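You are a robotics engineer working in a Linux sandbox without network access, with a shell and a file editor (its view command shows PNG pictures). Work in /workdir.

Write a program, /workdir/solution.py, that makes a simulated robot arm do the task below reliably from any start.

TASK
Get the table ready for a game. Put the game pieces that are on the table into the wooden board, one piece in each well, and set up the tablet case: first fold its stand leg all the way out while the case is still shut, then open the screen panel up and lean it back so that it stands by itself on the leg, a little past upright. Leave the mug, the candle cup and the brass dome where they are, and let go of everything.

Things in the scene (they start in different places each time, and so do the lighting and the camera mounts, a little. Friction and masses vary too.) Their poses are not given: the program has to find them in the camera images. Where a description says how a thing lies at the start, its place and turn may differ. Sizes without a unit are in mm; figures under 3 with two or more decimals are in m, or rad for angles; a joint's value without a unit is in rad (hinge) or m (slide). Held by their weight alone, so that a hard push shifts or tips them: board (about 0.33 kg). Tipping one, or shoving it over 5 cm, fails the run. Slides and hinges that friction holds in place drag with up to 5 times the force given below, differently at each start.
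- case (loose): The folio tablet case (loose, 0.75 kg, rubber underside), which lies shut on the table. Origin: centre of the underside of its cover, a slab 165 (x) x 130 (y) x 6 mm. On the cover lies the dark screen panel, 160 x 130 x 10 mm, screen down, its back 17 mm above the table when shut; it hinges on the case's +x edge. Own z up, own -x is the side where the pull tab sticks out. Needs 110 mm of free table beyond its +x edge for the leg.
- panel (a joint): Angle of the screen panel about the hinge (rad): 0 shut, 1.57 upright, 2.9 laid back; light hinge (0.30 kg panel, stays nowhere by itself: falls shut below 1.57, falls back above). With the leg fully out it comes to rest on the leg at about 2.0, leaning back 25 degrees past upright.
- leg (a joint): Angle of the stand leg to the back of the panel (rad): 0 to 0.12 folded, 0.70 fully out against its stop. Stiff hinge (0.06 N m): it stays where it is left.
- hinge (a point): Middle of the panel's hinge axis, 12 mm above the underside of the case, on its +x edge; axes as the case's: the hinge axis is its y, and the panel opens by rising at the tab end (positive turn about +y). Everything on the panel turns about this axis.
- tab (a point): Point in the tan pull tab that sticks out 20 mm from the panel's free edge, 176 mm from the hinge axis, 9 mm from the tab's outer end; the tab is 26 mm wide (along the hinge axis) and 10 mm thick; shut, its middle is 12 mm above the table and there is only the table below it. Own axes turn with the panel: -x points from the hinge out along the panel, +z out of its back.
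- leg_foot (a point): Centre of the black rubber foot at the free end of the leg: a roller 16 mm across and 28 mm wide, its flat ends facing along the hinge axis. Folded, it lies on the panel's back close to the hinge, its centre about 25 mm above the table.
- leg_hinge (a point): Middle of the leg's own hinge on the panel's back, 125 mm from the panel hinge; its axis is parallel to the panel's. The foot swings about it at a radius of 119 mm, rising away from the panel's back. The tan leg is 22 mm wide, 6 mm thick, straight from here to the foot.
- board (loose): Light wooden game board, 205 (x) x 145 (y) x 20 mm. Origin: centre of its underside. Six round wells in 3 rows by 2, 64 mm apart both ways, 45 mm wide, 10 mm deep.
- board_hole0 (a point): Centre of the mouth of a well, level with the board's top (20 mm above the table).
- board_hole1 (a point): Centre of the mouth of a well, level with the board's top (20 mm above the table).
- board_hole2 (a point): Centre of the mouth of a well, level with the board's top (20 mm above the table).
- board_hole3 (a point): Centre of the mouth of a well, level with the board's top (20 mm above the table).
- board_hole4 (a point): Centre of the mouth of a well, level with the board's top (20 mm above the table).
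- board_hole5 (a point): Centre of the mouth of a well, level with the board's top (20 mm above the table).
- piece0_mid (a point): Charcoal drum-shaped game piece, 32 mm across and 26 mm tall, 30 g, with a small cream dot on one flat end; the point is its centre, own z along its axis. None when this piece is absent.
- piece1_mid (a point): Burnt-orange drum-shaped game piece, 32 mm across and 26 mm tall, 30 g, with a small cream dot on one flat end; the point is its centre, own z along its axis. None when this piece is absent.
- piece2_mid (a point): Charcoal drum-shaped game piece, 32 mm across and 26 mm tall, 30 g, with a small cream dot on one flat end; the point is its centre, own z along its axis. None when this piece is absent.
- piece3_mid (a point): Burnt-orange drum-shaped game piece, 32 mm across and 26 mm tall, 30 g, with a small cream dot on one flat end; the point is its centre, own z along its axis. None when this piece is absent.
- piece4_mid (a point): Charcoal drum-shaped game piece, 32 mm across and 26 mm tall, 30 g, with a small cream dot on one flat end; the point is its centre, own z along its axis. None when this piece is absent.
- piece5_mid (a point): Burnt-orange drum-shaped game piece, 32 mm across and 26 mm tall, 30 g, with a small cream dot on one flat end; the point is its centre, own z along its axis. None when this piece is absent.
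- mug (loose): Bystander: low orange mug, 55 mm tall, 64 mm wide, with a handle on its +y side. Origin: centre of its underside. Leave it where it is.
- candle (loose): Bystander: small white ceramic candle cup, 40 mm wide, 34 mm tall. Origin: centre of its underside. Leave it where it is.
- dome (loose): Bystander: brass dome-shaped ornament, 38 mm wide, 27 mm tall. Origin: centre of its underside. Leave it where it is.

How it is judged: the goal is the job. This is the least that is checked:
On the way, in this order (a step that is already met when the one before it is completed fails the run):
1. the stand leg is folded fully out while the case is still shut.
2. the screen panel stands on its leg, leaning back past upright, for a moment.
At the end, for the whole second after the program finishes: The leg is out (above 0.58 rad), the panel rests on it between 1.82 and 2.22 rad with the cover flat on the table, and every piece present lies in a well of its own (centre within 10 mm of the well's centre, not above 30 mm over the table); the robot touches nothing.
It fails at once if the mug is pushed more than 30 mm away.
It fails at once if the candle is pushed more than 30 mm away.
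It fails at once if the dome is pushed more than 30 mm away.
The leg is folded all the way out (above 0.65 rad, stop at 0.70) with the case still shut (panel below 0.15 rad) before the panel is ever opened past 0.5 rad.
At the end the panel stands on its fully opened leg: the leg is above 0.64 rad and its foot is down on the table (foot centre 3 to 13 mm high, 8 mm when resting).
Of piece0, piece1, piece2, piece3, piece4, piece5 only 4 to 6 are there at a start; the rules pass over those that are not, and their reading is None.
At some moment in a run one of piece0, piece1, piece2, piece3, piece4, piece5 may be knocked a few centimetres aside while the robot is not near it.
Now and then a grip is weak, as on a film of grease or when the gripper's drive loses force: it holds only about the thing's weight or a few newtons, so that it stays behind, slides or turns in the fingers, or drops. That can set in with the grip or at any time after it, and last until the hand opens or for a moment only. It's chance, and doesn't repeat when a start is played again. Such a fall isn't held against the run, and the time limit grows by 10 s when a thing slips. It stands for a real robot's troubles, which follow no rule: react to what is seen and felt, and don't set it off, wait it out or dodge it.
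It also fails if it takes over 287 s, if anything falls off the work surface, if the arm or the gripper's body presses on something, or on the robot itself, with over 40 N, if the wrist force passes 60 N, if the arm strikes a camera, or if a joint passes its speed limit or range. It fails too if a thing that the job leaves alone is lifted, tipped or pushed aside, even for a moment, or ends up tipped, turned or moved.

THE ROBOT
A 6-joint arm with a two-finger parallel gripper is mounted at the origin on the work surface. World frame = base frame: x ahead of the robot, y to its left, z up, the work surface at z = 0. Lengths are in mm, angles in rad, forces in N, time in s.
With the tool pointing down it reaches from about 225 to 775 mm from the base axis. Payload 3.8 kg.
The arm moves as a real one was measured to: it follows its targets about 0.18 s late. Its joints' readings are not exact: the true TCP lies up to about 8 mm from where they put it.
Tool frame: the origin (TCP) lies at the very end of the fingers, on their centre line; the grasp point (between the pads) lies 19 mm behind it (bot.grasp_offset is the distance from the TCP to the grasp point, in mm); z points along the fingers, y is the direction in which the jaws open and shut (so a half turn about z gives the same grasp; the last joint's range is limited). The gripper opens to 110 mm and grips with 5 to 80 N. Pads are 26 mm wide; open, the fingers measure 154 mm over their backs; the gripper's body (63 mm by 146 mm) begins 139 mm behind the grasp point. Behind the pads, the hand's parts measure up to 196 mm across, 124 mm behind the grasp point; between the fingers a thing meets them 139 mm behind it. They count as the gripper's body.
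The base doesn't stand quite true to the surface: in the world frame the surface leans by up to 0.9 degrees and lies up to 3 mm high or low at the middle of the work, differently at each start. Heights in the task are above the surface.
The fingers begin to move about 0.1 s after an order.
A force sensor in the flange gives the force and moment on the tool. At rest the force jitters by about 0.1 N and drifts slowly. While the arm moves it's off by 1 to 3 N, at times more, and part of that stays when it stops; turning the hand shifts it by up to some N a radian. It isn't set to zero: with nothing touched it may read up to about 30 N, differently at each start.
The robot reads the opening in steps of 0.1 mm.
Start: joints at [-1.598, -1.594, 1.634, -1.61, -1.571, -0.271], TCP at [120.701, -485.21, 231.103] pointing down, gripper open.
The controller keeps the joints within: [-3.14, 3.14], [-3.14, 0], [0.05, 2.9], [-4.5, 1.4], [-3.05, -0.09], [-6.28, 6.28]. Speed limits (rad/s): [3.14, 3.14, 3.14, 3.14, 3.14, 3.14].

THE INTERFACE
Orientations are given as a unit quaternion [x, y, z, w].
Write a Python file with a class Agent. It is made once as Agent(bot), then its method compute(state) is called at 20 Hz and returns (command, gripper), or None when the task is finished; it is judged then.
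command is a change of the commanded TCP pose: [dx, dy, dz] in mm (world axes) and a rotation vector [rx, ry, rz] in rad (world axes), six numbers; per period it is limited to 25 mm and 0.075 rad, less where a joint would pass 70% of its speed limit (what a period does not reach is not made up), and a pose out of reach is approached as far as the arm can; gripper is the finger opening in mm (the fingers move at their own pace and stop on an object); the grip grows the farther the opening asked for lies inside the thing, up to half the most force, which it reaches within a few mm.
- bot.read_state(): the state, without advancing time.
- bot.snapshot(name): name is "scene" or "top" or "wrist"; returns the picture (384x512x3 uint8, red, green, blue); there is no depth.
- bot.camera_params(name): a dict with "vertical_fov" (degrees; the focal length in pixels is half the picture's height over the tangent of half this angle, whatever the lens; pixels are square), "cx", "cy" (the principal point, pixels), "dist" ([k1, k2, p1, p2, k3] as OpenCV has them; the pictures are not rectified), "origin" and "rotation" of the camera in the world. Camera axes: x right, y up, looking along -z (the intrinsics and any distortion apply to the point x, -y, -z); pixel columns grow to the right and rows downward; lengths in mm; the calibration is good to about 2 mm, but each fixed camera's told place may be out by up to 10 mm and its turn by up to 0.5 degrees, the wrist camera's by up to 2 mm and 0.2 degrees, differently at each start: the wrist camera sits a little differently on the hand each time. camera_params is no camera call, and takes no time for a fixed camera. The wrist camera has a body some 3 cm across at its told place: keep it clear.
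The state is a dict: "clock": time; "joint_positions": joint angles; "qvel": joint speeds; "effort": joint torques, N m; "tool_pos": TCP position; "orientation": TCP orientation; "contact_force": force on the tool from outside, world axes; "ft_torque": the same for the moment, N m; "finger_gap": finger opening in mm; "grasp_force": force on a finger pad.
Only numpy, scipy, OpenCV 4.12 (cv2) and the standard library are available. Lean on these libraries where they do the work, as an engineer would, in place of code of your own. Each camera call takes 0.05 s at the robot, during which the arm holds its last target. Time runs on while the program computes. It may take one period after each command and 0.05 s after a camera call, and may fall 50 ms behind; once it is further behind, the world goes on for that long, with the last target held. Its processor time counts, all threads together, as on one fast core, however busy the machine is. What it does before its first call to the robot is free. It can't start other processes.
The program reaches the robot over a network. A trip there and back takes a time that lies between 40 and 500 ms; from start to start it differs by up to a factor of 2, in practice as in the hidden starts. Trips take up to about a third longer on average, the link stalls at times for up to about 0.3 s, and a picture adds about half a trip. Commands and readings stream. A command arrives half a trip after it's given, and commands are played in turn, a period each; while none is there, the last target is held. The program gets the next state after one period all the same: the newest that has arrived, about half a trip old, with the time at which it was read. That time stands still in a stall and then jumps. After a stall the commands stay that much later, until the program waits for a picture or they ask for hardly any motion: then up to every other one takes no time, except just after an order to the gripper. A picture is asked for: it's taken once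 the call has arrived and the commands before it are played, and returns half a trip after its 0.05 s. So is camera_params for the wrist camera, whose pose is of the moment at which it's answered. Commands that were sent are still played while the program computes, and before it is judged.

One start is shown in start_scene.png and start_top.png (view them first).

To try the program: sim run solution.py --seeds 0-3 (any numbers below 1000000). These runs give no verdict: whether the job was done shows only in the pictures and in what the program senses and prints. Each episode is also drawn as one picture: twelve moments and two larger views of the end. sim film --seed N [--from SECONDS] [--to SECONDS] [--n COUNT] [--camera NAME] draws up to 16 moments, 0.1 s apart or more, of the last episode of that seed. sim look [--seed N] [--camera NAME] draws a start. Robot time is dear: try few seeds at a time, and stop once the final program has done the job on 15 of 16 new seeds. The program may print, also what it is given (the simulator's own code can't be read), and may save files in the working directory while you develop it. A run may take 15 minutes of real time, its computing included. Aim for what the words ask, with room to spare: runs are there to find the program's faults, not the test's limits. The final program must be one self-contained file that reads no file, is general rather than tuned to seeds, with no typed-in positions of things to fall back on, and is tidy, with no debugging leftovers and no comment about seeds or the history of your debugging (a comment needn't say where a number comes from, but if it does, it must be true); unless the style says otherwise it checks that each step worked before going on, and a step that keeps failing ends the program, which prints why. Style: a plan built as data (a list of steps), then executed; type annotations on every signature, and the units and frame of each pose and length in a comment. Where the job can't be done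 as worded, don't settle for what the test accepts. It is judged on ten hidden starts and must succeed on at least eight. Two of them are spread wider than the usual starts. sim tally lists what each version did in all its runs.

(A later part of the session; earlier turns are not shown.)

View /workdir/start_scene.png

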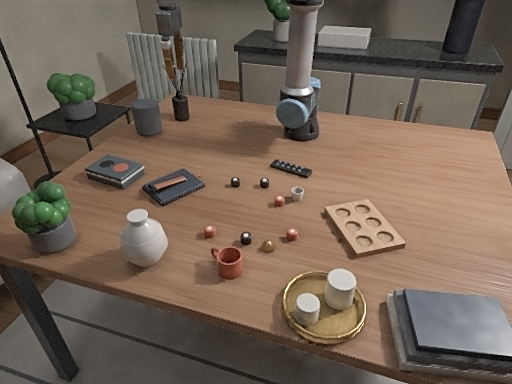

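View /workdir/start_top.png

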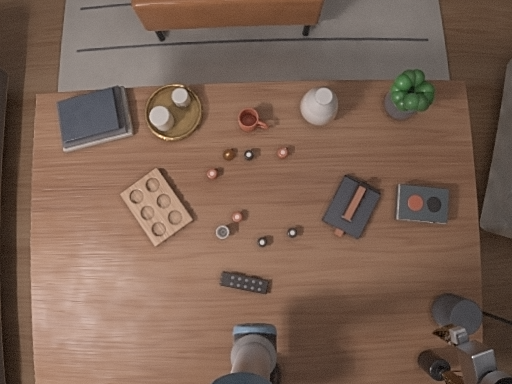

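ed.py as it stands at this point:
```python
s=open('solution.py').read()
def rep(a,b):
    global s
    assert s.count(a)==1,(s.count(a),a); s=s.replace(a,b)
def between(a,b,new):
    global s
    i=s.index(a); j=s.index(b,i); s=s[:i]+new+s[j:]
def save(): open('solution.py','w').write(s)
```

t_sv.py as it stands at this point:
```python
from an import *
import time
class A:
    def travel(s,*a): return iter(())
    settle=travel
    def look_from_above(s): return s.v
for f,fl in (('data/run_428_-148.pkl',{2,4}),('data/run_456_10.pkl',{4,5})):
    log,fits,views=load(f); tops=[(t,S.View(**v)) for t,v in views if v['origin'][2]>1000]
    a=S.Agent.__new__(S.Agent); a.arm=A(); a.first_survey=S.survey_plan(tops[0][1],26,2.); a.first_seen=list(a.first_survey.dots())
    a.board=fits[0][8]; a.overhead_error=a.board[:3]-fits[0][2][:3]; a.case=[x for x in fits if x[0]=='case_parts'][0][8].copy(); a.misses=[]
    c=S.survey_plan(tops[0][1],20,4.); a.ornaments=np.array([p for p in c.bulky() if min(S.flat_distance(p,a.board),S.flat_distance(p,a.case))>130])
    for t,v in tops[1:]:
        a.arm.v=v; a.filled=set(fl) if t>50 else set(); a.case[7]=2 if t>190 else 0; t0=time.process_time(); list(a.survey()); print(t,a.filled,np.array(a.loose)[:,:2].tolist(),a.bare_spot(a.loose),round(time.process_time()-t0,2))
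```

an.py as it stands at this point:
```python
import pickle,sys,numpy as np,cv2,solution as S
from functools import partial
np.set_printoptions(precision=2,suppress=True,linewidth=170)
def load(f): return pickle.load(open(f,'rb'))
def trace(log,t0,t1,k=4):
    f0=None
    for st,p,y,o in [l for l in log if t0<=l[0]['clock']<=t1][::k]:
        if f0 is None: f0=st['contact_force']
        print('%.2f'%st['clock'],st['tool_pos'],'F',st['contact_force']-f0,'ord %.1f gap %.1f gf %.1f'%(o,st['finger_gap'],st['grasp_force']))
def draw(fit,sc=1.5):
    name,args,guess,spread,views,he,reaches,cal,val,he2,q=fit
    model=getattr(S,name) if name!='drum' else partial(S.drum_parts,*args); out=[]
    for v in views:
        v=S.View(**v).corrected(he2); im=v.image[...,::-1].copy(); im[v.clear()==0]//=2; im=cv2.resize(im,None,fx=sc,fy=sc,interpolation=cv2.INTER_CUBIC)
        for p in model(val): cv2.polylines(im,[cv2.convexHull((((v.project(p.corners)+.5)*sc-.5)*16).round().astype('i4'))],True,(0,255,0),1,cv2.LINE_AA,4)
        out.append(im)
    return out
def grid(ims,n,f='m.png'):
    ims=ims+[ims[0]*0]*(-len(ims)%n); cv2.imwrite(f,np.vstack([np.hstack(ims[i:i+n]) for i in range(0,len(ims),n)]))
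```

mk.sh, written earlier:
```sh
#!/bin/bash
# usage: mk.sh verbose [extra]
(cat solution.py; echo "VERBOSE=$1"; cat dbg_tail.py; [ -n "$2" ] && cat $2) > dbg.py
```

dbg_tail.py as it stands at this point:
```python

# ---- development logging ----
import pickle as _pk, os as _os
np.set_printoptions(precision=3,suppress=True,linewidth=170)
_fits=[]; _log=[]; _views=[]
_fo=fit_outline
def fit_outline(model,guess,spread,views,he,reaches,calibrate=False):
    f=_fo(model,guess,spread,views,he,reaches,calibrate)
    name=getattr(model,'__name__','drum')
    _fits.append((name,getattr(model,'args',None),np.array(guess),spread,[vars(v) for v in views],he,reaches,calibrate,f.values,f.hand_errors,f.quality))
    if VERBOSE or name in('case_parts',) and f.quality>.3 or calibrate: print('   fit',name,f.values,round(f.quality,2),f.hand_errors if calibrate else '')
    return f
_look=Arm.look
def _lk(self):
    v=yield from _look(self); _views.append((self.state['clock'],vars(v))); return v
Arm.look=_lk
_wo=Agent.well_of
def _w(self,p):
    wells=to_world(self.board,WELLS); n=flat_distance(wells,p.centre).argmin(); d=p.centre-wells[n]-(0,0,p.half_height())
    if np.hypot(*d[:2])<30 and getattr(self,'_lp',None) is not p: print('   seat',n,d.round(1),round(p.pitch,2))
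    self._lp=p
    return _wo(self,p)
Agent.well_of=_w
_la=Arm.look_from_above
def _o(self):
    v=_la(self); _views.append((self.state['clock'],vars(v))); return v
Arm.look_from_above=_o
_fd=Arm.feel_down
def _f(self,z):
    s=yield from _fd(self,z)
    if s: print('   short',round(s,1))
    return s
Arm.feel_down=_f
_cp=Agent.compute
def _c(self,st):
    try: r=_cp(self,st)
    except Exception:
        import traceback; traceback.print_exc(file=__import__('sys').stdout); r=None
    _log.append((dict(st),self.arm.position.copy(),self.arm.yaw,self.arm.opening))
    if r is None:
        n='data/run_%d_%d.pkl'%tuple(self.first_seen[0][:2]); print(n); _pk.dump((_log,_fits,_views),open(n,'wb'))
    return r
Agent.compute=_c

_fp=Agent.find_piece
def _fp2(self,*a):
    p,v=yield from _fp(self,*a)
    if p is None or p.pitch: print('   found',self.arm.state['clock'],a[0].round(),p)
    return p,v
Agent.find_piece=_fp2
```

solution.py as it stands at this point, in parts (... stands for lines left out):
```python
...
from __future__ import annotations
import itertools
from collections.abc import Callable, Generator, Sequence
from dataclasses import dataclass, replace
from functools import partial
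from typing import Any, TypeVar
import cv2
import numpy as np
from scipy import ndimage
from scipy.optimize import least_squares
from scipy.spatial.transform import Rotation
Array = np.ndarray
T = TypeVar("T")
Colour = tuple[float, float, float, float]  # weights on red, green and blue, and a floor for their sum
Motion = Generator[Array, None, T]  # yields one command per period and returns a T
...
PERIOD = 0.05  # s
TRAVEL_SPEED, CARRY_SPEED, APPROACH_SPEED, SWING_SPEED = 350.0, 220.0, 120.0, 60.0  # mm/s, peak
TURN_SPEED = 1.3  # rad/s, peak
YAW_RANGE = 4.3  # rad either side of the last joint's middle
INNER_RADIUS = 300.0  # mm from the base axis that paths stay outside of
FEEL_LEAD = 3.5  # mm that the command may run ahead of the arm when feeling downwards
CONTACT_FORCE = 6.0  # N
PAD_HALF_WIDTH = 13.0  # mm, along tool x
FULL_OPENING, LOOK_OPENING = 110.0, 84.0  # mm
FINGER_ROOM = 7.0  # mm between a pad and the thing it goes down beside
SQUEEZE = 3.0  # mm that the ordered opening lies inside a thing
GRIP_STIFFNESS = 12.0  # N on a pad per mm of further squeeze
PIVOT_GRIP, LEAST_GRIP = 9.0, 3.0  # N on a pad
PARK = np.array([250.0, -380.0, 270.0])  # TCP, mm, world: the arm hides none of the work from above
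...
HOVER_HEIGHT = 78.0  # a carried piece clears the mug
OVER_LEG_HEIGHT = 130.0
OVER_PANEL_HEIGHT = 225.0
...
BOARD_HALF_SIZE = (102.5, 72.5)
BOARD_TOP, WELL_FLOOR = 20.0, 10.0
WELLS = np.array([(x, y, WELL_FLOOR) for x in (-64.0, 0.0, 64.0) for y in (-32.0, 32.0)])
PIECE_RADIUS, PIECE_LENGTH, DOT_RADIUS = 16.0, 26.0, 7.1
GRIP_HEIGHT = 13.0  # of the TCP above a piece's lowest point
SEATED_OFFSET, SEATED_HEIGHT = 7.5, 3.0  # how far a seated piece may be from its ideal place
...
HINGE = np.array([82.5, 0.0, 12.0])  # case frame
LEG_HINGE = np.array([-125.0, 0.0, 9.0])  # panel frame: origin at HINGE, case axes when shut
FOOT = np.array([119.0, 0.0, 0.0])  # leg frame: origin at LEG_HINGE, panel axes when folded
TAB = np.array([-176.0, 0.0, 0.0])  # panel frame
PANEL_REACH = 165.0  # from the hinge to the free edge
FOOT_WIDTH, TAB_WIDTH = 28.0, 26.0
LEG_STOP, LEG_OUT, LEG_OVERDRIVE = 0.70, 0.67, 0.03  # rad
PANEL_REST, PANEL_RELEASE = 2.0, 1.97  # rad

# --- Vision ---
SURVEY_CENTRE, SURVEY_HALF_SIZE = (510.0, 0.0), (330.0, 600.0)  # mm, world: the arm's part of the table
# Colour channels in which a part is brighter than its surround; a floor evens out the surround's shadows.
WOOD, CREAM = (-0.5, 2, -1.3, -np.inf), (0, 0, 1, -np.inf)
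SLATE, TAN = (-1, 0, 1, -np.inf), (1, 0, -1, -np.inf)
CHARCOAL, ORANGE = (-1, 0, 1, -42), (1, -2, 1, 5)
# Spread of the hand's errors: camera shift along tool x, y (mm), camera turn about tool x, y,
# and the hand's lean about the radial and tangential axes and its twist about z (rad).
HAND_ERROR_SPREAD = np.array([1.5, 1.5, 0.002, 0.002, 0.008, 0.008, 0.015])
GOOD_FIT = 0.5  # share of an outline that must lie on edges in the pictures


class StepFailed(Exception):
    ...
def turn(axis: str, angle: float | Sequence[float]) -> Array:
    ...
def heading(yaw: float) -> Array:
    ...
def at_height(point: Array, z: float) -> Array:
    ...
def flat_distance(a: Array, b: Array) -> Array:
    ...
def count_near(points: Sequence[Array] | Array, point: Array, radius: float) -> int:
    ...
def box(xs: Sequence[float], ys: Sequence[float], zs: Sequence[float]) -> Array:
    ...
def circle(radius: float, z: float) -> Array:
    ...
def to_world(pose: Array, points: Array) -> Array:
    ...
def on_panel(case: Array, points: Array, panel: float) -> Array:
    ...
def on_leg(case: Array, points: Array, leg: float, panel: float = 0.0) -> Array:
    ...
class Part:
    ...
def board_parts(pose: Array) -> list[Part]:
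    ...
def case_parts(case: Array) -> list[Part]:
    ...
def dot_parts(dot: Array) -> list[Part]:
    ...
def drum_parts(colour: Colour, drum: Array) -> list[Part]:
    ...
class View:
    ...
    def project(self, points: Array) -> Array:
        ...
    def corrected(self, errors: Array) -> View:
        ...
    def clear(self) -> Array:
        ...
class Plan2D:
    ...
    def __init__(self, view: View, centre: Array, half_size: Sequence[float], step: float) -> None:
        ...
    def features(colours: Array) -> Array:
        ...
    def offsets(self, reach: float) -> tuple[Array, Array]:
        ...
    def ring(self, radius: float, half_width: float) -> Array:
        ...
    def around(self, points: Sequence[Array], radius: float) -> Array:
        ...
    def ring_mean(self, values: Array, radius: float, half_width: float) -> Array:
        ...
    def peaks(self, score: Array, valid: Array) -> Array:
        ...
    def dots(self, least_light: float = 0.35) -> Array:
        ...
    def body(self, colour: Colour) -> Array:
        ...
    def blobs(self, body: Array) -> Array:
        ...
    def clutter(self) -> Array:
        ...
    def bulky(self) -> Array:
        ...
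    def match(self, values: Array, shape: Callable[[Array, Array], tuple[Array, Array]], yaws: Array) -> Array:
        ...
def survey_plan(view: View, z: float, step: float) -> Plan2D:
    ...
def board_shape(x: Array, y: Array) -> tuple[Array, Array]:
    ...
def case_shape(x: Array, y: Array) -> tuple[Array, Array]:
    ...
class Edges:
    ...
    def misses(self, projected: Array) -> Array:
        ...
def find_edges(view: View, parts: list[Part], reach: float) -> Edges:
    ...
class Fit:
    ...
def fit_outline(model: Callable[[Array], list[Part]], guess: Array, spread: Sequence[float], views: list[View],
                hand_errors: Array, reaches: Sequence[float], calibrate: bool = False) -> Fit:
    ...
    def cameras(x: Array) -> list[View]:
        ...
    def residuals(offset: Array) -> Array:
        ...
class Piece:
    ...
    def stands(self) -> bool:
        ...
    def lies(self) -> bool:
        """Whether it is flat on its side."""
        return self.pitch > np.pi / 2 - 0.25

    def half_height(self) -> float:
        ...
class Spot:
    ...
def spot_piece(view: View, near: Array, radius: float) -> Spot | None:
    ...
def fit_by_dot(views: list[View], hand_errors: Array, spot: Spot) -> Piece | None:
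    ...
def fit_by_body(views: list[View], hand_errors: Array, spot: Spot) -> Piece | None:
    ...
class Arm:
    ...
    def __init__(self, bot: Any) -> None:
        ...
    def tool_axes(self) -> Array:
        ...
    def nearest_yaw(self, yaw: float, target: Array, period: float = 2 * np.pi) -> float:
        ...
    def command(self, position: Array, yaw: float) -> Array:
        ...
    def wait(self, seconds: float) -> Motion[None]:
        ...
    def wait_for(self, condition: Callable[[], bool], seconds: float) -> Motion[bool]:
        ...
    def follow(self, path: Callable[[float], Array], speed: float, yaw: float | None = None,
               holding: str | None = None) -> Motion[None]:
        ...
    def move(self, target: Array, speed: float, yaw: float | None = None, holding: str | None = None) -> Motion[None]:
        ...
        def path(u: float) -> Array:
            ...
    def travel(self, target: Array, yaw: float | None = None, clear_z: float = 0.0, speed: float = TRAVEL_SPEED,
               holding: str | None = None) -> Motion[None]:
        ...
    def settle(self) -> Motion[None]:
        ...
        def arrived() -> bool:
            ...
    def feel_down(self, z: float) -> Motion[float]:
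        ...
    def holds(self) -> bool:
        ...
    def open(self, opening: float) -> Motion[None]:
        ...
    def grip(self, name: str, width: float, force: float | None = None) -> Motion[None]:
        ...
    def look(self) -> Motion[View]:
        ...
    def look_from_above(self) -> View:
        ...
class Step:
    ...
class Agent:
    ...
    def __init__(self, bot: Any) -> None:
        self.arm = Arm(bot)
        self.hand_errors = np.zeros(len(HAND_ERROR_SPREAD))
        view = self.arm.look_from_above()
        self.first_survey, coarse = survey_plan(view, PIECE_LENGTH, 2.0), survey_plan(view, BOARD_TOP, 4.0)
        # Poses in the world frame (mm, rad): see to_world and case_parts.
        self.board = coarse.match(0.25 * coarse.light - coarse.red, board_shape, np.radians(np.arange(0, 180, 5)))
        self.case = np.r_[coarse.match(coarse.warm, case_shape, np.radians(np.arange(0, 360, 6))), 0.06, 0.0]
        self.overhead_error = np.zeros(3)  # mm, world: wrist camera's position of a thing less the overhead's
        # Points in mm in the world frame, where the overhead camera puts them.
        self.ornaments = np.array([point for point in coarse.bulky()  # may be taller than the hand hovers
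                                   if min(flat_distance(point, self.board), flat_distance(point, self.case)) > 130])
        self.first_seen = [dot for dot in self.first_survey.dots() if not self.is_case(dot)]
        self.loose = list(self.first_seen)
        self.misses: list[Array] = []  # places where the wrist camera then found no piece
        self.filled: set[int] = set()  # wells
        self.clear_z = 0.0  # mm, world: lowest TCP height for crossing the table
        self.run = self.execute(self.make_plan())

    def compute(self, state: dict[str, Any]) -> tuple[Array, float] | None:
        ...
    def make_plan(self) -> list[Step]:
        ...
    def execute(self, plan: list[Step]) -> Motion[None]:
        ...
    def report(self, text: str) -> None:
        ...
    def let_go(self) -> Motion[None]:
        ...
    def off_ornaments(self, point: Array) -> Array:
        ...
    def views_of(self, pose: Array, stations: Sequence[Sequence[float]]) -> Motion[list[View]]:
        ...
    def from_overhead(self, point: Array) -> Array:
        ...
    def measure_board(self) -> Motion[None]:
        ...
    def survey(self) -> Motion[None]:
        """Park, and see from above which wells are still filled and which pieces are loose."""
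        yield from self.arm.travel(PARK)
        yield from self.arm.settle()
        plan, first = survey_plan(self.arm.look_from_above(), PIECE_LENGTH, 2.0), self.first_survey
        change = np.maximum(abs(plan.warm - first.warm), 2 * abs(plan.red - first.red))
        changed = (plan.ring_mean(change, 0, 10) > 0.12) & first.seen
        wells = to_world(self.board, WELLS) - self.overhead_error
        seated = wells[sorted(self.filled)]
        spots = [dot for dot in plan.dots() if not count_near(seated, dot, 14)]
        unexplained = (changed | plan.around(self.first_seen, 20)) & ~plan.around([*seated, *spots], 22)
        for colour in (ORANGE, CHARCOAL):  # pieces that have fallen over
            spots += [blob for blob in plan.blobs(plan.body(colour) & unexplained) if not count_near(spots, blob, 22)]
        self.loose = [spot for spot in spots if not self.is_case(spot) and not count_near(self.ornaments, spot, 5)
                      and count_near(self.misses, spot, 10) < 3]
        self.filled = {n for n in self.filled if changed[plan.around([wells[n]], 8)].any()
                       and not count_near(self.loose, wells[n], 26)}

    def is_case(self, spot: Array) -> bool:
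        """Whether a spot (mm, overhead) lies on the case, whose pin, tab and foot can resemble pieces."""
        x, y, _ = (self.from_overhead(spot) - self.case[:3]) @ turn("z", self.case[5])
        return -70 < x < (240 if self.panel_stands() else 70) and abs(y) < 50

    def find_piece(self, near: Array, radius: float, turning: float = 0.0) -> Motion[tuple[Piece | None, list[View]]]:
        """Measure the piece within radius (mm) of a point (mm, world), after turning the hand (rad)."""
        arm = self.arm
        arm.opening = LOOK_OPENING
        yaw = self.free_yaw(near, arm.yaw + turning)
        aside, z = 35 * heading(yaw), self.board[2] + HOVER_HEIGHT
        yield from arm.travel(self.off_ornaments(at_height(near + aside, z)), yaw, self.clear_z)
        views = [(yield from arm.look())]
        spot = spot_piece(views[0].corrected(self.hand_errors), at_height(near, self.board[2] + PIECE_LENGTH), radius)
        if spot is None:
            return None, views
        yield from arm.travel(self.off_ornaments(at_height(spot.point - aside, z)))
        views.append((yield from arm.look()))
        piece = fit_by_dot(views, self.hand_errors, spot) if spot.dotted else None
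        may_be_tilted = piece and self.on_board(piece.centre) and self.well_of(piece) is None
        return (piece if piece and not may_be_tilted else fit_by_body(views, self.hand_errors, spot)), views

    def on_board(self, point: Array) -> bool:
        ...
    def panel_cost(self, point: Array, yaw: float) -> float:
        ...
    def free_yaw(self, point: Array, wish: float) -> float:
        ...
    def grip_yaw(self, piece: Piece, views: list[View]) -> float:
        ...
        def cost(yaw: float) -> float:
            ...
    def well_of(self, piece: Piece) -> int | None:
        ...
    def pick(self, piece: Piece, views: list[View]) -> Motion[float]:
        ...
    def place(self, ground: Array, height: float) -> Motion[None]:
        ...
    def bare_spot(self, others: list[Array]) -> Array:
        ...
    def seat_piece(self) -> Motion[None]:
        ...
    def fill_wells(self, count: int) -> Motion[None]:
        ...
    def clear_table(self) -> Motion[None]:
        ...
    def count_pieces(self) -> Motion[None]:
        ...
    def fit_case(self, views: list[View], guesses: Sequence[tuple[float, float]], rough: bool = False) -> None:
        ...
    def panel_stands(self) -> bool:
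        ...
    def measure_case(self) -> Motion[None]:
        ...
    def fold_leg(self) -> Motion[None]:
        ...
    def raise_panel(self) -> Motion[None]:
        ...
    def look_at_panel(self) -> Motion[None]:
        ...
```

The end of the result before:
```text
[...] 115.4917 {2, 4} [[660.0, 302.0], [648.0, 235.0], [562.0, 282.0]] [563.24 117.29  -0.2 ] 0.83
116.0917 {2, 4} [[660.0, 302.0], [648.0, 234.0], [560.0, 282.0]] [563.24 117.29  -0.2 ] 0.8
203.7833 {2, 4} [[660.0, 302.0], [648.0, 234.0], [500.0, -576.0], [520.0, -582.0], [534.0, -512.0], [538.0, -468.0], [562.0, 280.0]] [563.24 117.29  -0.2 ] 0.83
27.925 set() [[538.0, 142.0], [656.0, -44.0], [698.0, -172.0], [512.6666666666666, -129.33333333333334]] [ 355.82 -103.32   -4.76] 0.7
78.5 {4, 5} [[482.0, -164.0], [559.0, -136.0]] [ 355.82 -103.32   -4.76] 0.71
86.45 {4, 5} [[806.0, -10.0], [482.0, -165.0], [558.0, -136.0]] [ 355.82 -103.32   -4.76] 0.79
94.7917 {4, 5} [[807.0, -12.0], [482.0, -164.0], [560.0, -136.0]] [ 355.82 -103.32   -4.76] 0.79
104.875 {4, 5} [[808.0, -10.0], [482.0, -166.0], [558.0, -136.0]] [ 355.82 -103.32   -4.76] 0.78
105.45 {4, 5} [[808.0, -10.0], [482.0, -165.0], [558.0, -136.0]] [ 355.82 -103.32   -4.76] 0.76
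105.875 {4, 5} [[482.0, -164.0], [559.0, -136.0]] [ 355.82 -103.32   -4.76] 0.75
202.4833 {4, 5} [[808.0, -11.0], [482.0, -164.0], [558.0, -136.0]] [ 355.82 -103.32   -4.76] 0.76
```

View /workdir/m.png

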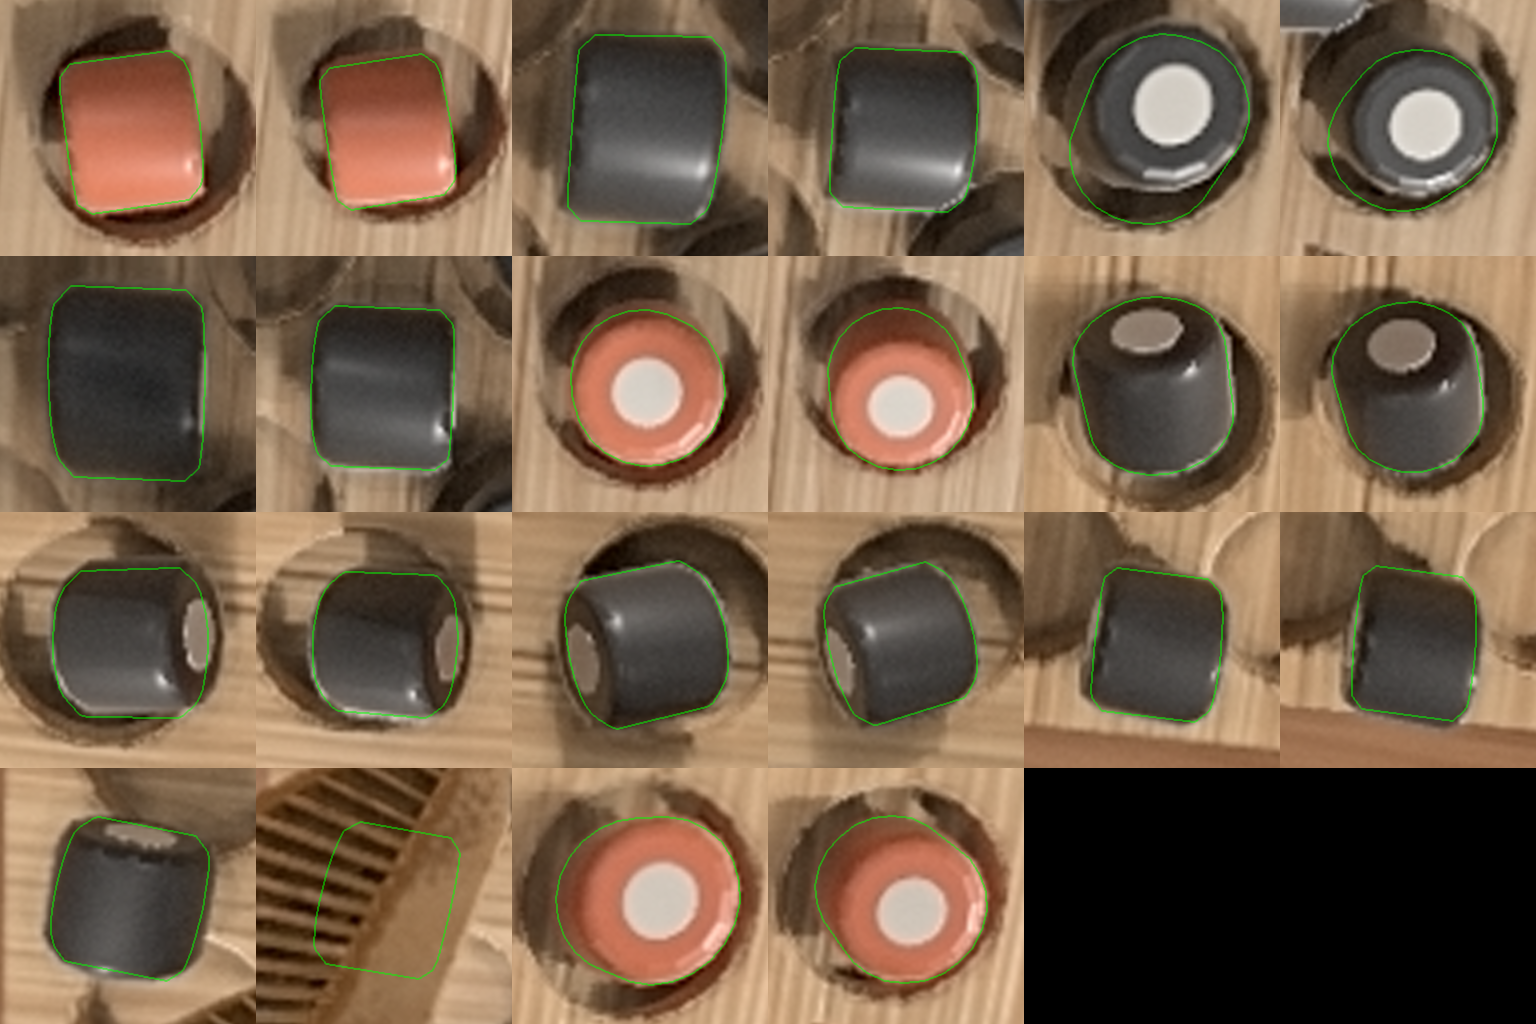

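```bash
cd /workdir; python3 - <<'E'
from ed import *
between('''        unexplained = (changed''','''        self.loose = [spot''','''        unexplained = ~plan.around([*seated, *spots], 22)
        for colour in (ORANGE, CHARCOAL):  # pieces that have fallen over
            new = changed & ~ndimage.binary_dilation(first.body(colour), iterations=2)
            body = plan.body(colour) & unexplained & (new | plan.around(self.first_seen, 24))
            spots += [blob for blob in plan.blobs(body) if not count_near(spots, blob, 22)]
''')
between('''    def is_case(''','''    def find_piece(''','''    def is_case(self, spot: Array) -> bool:
        """Whether a spot (mm, overhead) is on the case, parts of which can resemble pieces."""
        corners = np.vstack([part.corners for part in case_parts(self.case)]) - self.overhead_error
        outline = cv2.convexHull(self.overhead.project(corners).astype(np.float32))
        depth = cv2.pointPolygonTest(outline, tuple(self.overhead.project(spot)), True)  # pixels
        return depth > (-6 if self.panel_stands() else 3)

''')
rep("        view = self.arm.look_from_above()\n","        self.overhead = view = self.arm.look_from_above()\n")
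rep("self.pitch > np.pi / 2 - 0.25","self.pitch > np.pi / 2 - 0.2")
rep("7.5, 3.0","7.5, 2.7")
save()
E
sed -i 's/a.arm=A();/a.arm=A(); a.overhead=tops[0][1];/' t_sv.py; python3 t_sv.py
for f in 15 25; do sed "s/^ims=\[\]/ims=[]; S.ORANGE=(1,-2,1,$f)/" t_drum.py > t_d2.py; echo floor $f; python3 t_d2.py | grep -A2 "(1, -2" | grep board; done
```

```text
30.2333 set() [[428.0, -148.0], [594.0, -160.0], [626.0, -56.0], [692.0, -18.0], [556.0, 280.0]] [563.24 117.29  -0.2 ] 0.72
86.1 {2, 4} [[428.0, -148.0], [648.0, 234.0], [560.0, 282.0]] [563.24 117.29  -0.2 ] 0.7
115.4917 {2, 4} [[660.0, 302.0], [648.0, 235.0], [562.0, 282.0]] [563.24 117.29  -0.2 ] 0.77
116.0917 {2, 4} [[660.0, 302.0], [648.0, 234.0], [560.0, 282.0]] [563.24 117.29  -0.2 ] 0.67
203.7833 {2, 4} [[660.0, 302.0], [648.0, 234.0], [562.0, 280.0]] [563.24 117.29  -0.2 ] 0.67
27.925 set() [[538.0, 142.0], [656.0, -44.0], [698.0, -172.0], [512.6666666666666, -129.33333333333334]] [ 355.82 -103.32   -4.76] 0.82
78.5 {4, 5} [[482.0, -164.0], [559.0, -136.0]] [ 355.82 -103.32   -4.76] 0.8
86.45 {4, 5} [[482.0, -165.0], [558.0, -136.0]] [ 355.82 -103.32   -4.76] 0.81
94.7917 {4, 5} [[482.0, -164.0], [560.0, -136.0]] [ 355.82 -103.32   -4.76] 0.79
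104.875 {4, 5} [[482.0, -166.0], [558.0, -136.0]] [ 355.82 -103.32   -4.76] 0.85
105.45 {4, 5} [[482.0, -165.0], [558.0, -136.0]] [ 355.82 -103.32   -4.76] 0.85
105.875 {4, 5} [[482.0, -164.0], [559.0, -136.0]] [ 355.82 -103.32   -4.76] 0.84
202.4833 {4, 5} [[456.0, 186.0], [482.0, -164.0], [558.0, -136.0]] [ 355.82 -103.32   -4.76] 0.83
floor 15
    board frame [-62.68  34.52  26.85]
    board frame [-65.23 -31.94  23.33]
    board frame [ 64.01 -33.08  26.09]
floor 25
    board frame [-63.9   33.47  22.11]
    board frame [-65.77 -32.1   22.29]
    board frame [ 62.14 -35.19  21.46]
```

```bash
cd /workdir; sed -i 's/(1, -2, 1, 5)/(1, -2, 1, 13)/' solution.py; sed -i "s/^_once=.*/_once={}/; s/^_todo=.*/_todo=[None,('p',.85),None,None,('p',.35)]/" drop.py; sed -i "s/f.quality>.3/f.quality>.3 and name!=getattr(fit_outline,'l',0) or name=='case_parts' and guess[7]>1/; s/^    return f$/    fit_outline.l=name; return f/" dbg_tail.py; ./mk.sh 0 drop.py; time sim run dbg.py --seeds 2,21,31
```

```text
seed 2: ran (168.29 s, 4.44 s of it while the program computed)
  peaks (forces smoothed over 0.04 s; joint_speed as a share of its limit): {'wrist_N': 4.69, 'joint_speed': 0.39}
  printed:
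       fit board_parts [ 475.77  -137.283   -4.894   -0.011    0.002    3.197] 1.0 [-1.441 -2.242 -0.001  0.002  0.004 -0.002 -0.018]
    [ 14.6 s] measure the board: done
       seat 1 [ 0.   0.  -0.1] 0.0
    [ 30.6 s] place piece 1: done
       INJECT drop the piece [ 453. -152.   73.]
    [ 40.9 s] place piece 2: the piece slipped out of the fingers
       found 49.175 [ 448. -200.   -5.] Piece(centre=array([ 450.243, -194.792,   29.283]), pitch=np.float64(1.5083913206688906), axis_yaw=np.float64(1.7467825194970878))
       found 62.475 [ 538. -102.    6.] Piece(centre=array([ 537.961, -101.292,   20.112]), pitch=np.float64(1.4806631362594485), axis_yaw=np.float64(1.78686391235777))
       seat 0 [ 0.1  0.7 -1.4] 1.48
    [ 62.5 s] place piece 2: done
       seat 4 [-0.2  0.1  0.2] 0.0
    [ 79.3 s] place piece 3: done
       INJECT drop the piece [492.  37.  73.]
    [ 89.1 s] place piece 4: the piece slipped out of the fingers
       found 98.0583 [458. -23.  -4.] Piece(centre=array([462.013, -23.899,   5.435]), pitch=np.float64(0.15735009360485883), axis_yaw=np.float64(0.1424767888826406))
       found 111.4917 [ 413. -173.    5.] Piece(centre=array([ 414.128, -175.206,   18.022]), pitch=np.float64(0.05767085429343025), axis_yaw=np.float64(4.331844595642787))
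       seat 5 [ 0.5 -2.4  0.4] 0.06
    [111.5 s] place piece 4: done
    [114.5 s] check the pieces: done
       fit case_parts [496.029 341.05   -1.406  -0.001   0.011   4.436   0.022  -0.   ] 0.93 
    [123.1 s] measure the case: done
    [135.2 s] fold the leg out: done
       fit case_parts [496.27  342.607  -1.406  -0.001   0.011   4.432   0.706   2.005] 0.9 
    [163.0 s] stand the panel up: done
    [166.4 s] check the pieces again: done
    [166.4 s] count the pieces: done
    data/run_456_10.pkl
seed 21: ran (242.54 s, 9.04 s of it while the program computed)
  peaks (forces smoothed over 0.04 s; joint_speed as a share of its limit): {'wrist_N': 21.39, 'joint_speed': 0.39}
  printed:
       fit board_parts [ 542.741 -231.747    1.204    0.007   -0.017    3.011] 1.0 [ 0.539 -2.702 -0.002  0.002  0.004 -0.003 -0.019]
    [ 14.6 s] measure the board: done
       seat 1 [0.1 0.2 0.1] 0.0
    [ 30.6 s] place piece 1: done
       INJECT drop the piece [ 502. -220.   79.]
    [ 40.5 s] place piece 2: the piece slipped out of the fingers
       found 48.4917 [ 491. -228.    2.] Piece(centre=array([ 492.194, -220.914,   32.092]), pitch=np.float64(0.11960967574579902), axis_yaw=np.float64(0.0646176990280225))
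       seat 0 [-0.6 -0.8  1.1] 0.0
    [ 61.9 s] place piece 2: done
       seat 5 [-0.3 -0.1  1.1] 0.0
    [ 78.0 s] place piece 3: done
       found 81.45 [633.  14.  -2.] Piece(centre=array([638.149,  16.144,   7.39 ]), pitch=np.float64(0.4119595705662847), axis_yaw=np.float64(3.68167945305132))
       INJECT drop the piece [601. -75.  79.]
    [ 89.6 s] place piece 4: the piece slipped out of the fingers
       found 98.5 [ 610. -125.   -0.] Piece(centre=array([ 613.475, -127.02 ,    8.633]), pitch=np.float64(1.4990218747073467), axis_yaw=np.float64(2.1064760442714094))
       found 111.9 [ 539. -263.   11.] Piece(centre=array([ 535.416, -261.812,   26.241]), pitch=np.float64(1.143582899014436), axis_yaw=np.float64(1.6510819691346506))
       seat 3 [-3.7  1.7 -5.3] 1.14
    [111.9 s] place piece 4: the piece does not sit in its well
       found 120.425 [ 536. -267.    2.] Piece(centre=array([ 534.001, -262.918,   31.988]), pitch=np.float64(1.1298334046068874), axis_yaw=np.float64(5.004212941458944))
       short 8.5
       found 134.2083 [ 531. -256.    2.] Piece(centre=array([ 532.369, -255.917,   24.735]), pitch=np.float64(1.5634230375848959), axis_yaw=np.float64(2.0211335431687347))
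       seat 3 [-6.7  7.6 -2.9] 1.56
       found 146.65 [ 484. -192.   12.] Piece(centre=array([ 480.874, -184.45 ,   23.651]), pitch=np.float64(1.5432267489005795), axis_yaw=np.float64(2.0072850906446336))
       seat 4 [-0.1  3.7 -4.2] 1.54
    [146.7 s] place piece 4: the piece does not sit in its well
       found 155.325 [ 480. -187.    2.] Piece(centre=array([ 480.757, -184.519,   22.994]), pitch=np.float64(1.5366681850108859), axis_yaw=np.float64(1.9967231205788893))
       seat 4 [-0.2  3.7 -4.9] 1.54
       found 167.85 [ 534. -261.   11.] Piece(centre=array([ 533.625, -258.809,   24.391]), pitch=np.float64(1.5532746555959585), axis_yaw=np.float64(1.9916634123027384))
       seat 3 [-0.8  2.4 -2.9] 1.55
    [167.8 s] place piece 4: the piece does not sit in its well
       found 176.5167 [ 533. -262.    1.] Piece(centre=array([ 533.645, -258.807,   24.009]), pitch=np.float64(1.5684799036078356), axis_yaw=np.float64(2.0092716197021687))
       seat 3 [-0.8  2.4 -3.3] 1.57
       found 189.2167 [ 481. -188.   12.] Piece(centre=array([ 481.328, -187.126,   26.956]), pitch=np.float64(1.5449861890987602), axis_yaw=np.float64(1.9490163141260335))
       seat 4 [ 0.3  1.1 -1. ] 1.54
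    [189.2 s] place piece 4: done
    [192.6 s] check the pieces: done
       fit case_parts [590.248 133.066  -3.215  -0.001  -0.019   3.472   0.044  -0.   ] 0.96 
    [199.8 s] measure the case: done
    [211.6 s] fold the leg out: done
       fit case_parts [590.669 133.623  -3.215  -0.001  -0.019   3.471   0.733   2.005] 0.67 
    [233.5 s] stand the panel up: done
    [240.7 s] check the pieces again: done
    [240.7 s] count the pieces: done
    data/run_498_-46.pkl
seed 31: ran (221.6 s, 7.26 s of it while the program computed)
  peaks (forces smoothed over 0.04 s; joint_speed as a share of its limit): {'wrist_N': 2.81, 'joint_speed': 0.38}
  printed:
       fit board_parts [476.401 153.313  -1.538  -0.004   0.012   3.012] 1.0 [ 0.617 -2.076 -0.004  0.002  0.001 -0.004 -0.015]
    [ 15.9 s] measure the board: done
       seat 4 [ 0.2  0.1 -0.6] 0.0
    [ 32.3 s] place piece 1: done
       INJECT drop the piece [444. 115.  76.]
    [ 43.0 s] place piece 2: the piece slipped out of the fingers
       seat 5 [22.9 -6.1 10.2] 0.0
       found 53.5917 [432. 125.  -2.] Piece(centre=array([432.583, 123.852,  29.404]), pitch=np.float64(0.14616471216243546), axis_yaw=np.float64(-0.06159303965425478))
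       seat 5 [24.  -5.9  8.8] 0.15
       seat 0 [-0.9  0.1 -0.4] 0.0
    [ 66.7 s] place piece 2: done
       seat 2 [ 0.1  0.1 -0.5] 0.0
    [ 83.5 s] place piece 3: done
       INJECT drop the piece [534.  35.  76.]
    [ 93.6 s] place piece 4: the piece slipped out of the fingers
       found 103.6333 [510.   8.  -2.] Piece(centre=array([510.915,   6.642,   8.632]), pitch=np.float64(1.5159318923195104), axis_yaw=np.float64(1.1301830046718988))
       found 118.1333 [409. 130.   8.] Piece(centre=array([406.745, 135.013,  23.154]), pitch=np.float64(1.0163561517658575), axis_yaw=np.float64(1.6321636534536892))
       seat 5 [-1.5  5.1 -4.9] 1.02
    [118.1 s] place piece 4: the piece does not sit in its well
       found 128.2 [407. 131.  -2.] Piece(centre=array([406.296, 134.97 ,  23.98 ]), pitch=np.float64(1.005321310686247), axis_yaw=np.float64(1.6194436757679476))
       found 145.225 [486. 285.  -1.] Piece(centre=array([485.446, 281.824,  12.568]), pitch=np.float64(0.30720995838895043), axis_yaw=np.float64(-0.46408504720912136))
    [152.0 s] place piece 4: the fingers have no grip on the piece
       found 163.825 [486. 279.  -1.] Piece(centre=array([484.406, 281.392,   5.961]), pitch=np.float64(1.4984385840363972), axis_yaw=np.float64(1.1128213938453393))
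       found 178.8 [535. 113.   9.] Piece(centre=array([537.51 , 107.069,  23.278]), pitch=np.float64(0.2712422130279316), axis_yaw=np.float64(1.1114906638462652))
       seat 1 [ 1.9 -6.2 -2.7] 0.27
    [178.8 s] place piece 4: the piece does not sit in its well
       found 189.325 [536. 113.  -1.] Piece(centre=array([533.432, 113.325,  13.942]), pitch=np.float64(1.48320892587323), axis_yaw=np.float64(1.06699441649749))
       seat 1 [ -2.2   0.1 -11.2] 1.48
       found 203.725 [409. 130.   8.] Piece(centre=array([411.822, 136.45 ,  41.439]), pitch=np.float64(1.5435570564179255), axis_yaw=np.float64(2.558790298107385))
       seat 5 [ 3.3  6.4 18.1] 1.54
    [203.7 s] place piece 4: the piece does not sit in its well
       found 213.7333 [408. 129.  -3.] Piece(centre=array([411.623, 136.649,  41.335]), pitch=np.float64(1.5623778099168817), axis_yaw=np.float64(2.550467168915623))
       seat 5 [ 3.1  6.6 17.9] 1.56
    [219.2 s] place piece 4: the fingers have no grip on the piece
    [220.2 s] stopping: 'place piece 4' failed 6 time(s), last because the fingers have no grip on the piece
    data/run_476_10.pkl
seed 2 drawn, picture: /workdir/pics/film_11_2.png
seed 21 drawn, picture: /workdir/pics/film_11_21.png
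seed 31 drawn, picture: /workdir/pics/film_11_31.png
3 run

real	3m49.:00s
user	0m0.041s
sys	0m0.004s
```

```bash
cd /workdir; cat > t_b.py <<'E'
from an import *
ims=[]
for f in ('data/run_498_-46.pkl','data/run_476_10.pkl','data/run_456_10.pkl'):
    log,fits,views=load(f); d=[x for x in fits if x[0]=='drum']
    for k in range(0,len(d),10):
        x=max(d[k+1:k+10],key=lambda x:x[-1])
        for v in x[4]:
            v=S.View(**v).corrected(x[5]); c=v.project(x[8][:3]); im=cv2.resize(v.image[...,::-1],None,fx=2.5,fy=2.5,interpolation=cv2.INTER_CUBIC)
            cv2.polylines(im,[cv2.convexHull(((v.project(S.drum_parts(0,x[8])[0].corners)+.5)*2.5-.5).round().astype('i4'))],True,(0,255,0),1)
            im=cv2.getRectSubPix(im,(190,190),c*2.5); cv2.putText(im,'%d z%.0f q%.2f'%(k//10,x[8][2],x[-1]),(2,14),0,.5,(255,255,255)); ims.append(im)
    print([(x[8],x[-1]) for x in fits if x[0]=='dot_parts' and (x[-1]<.9 or abs(x[8][3]-7.1)>.4)])
grid(ims,8)
E
python3 t_b.py
```

View /workdir/m.png

```text
[]
[]
[]
```

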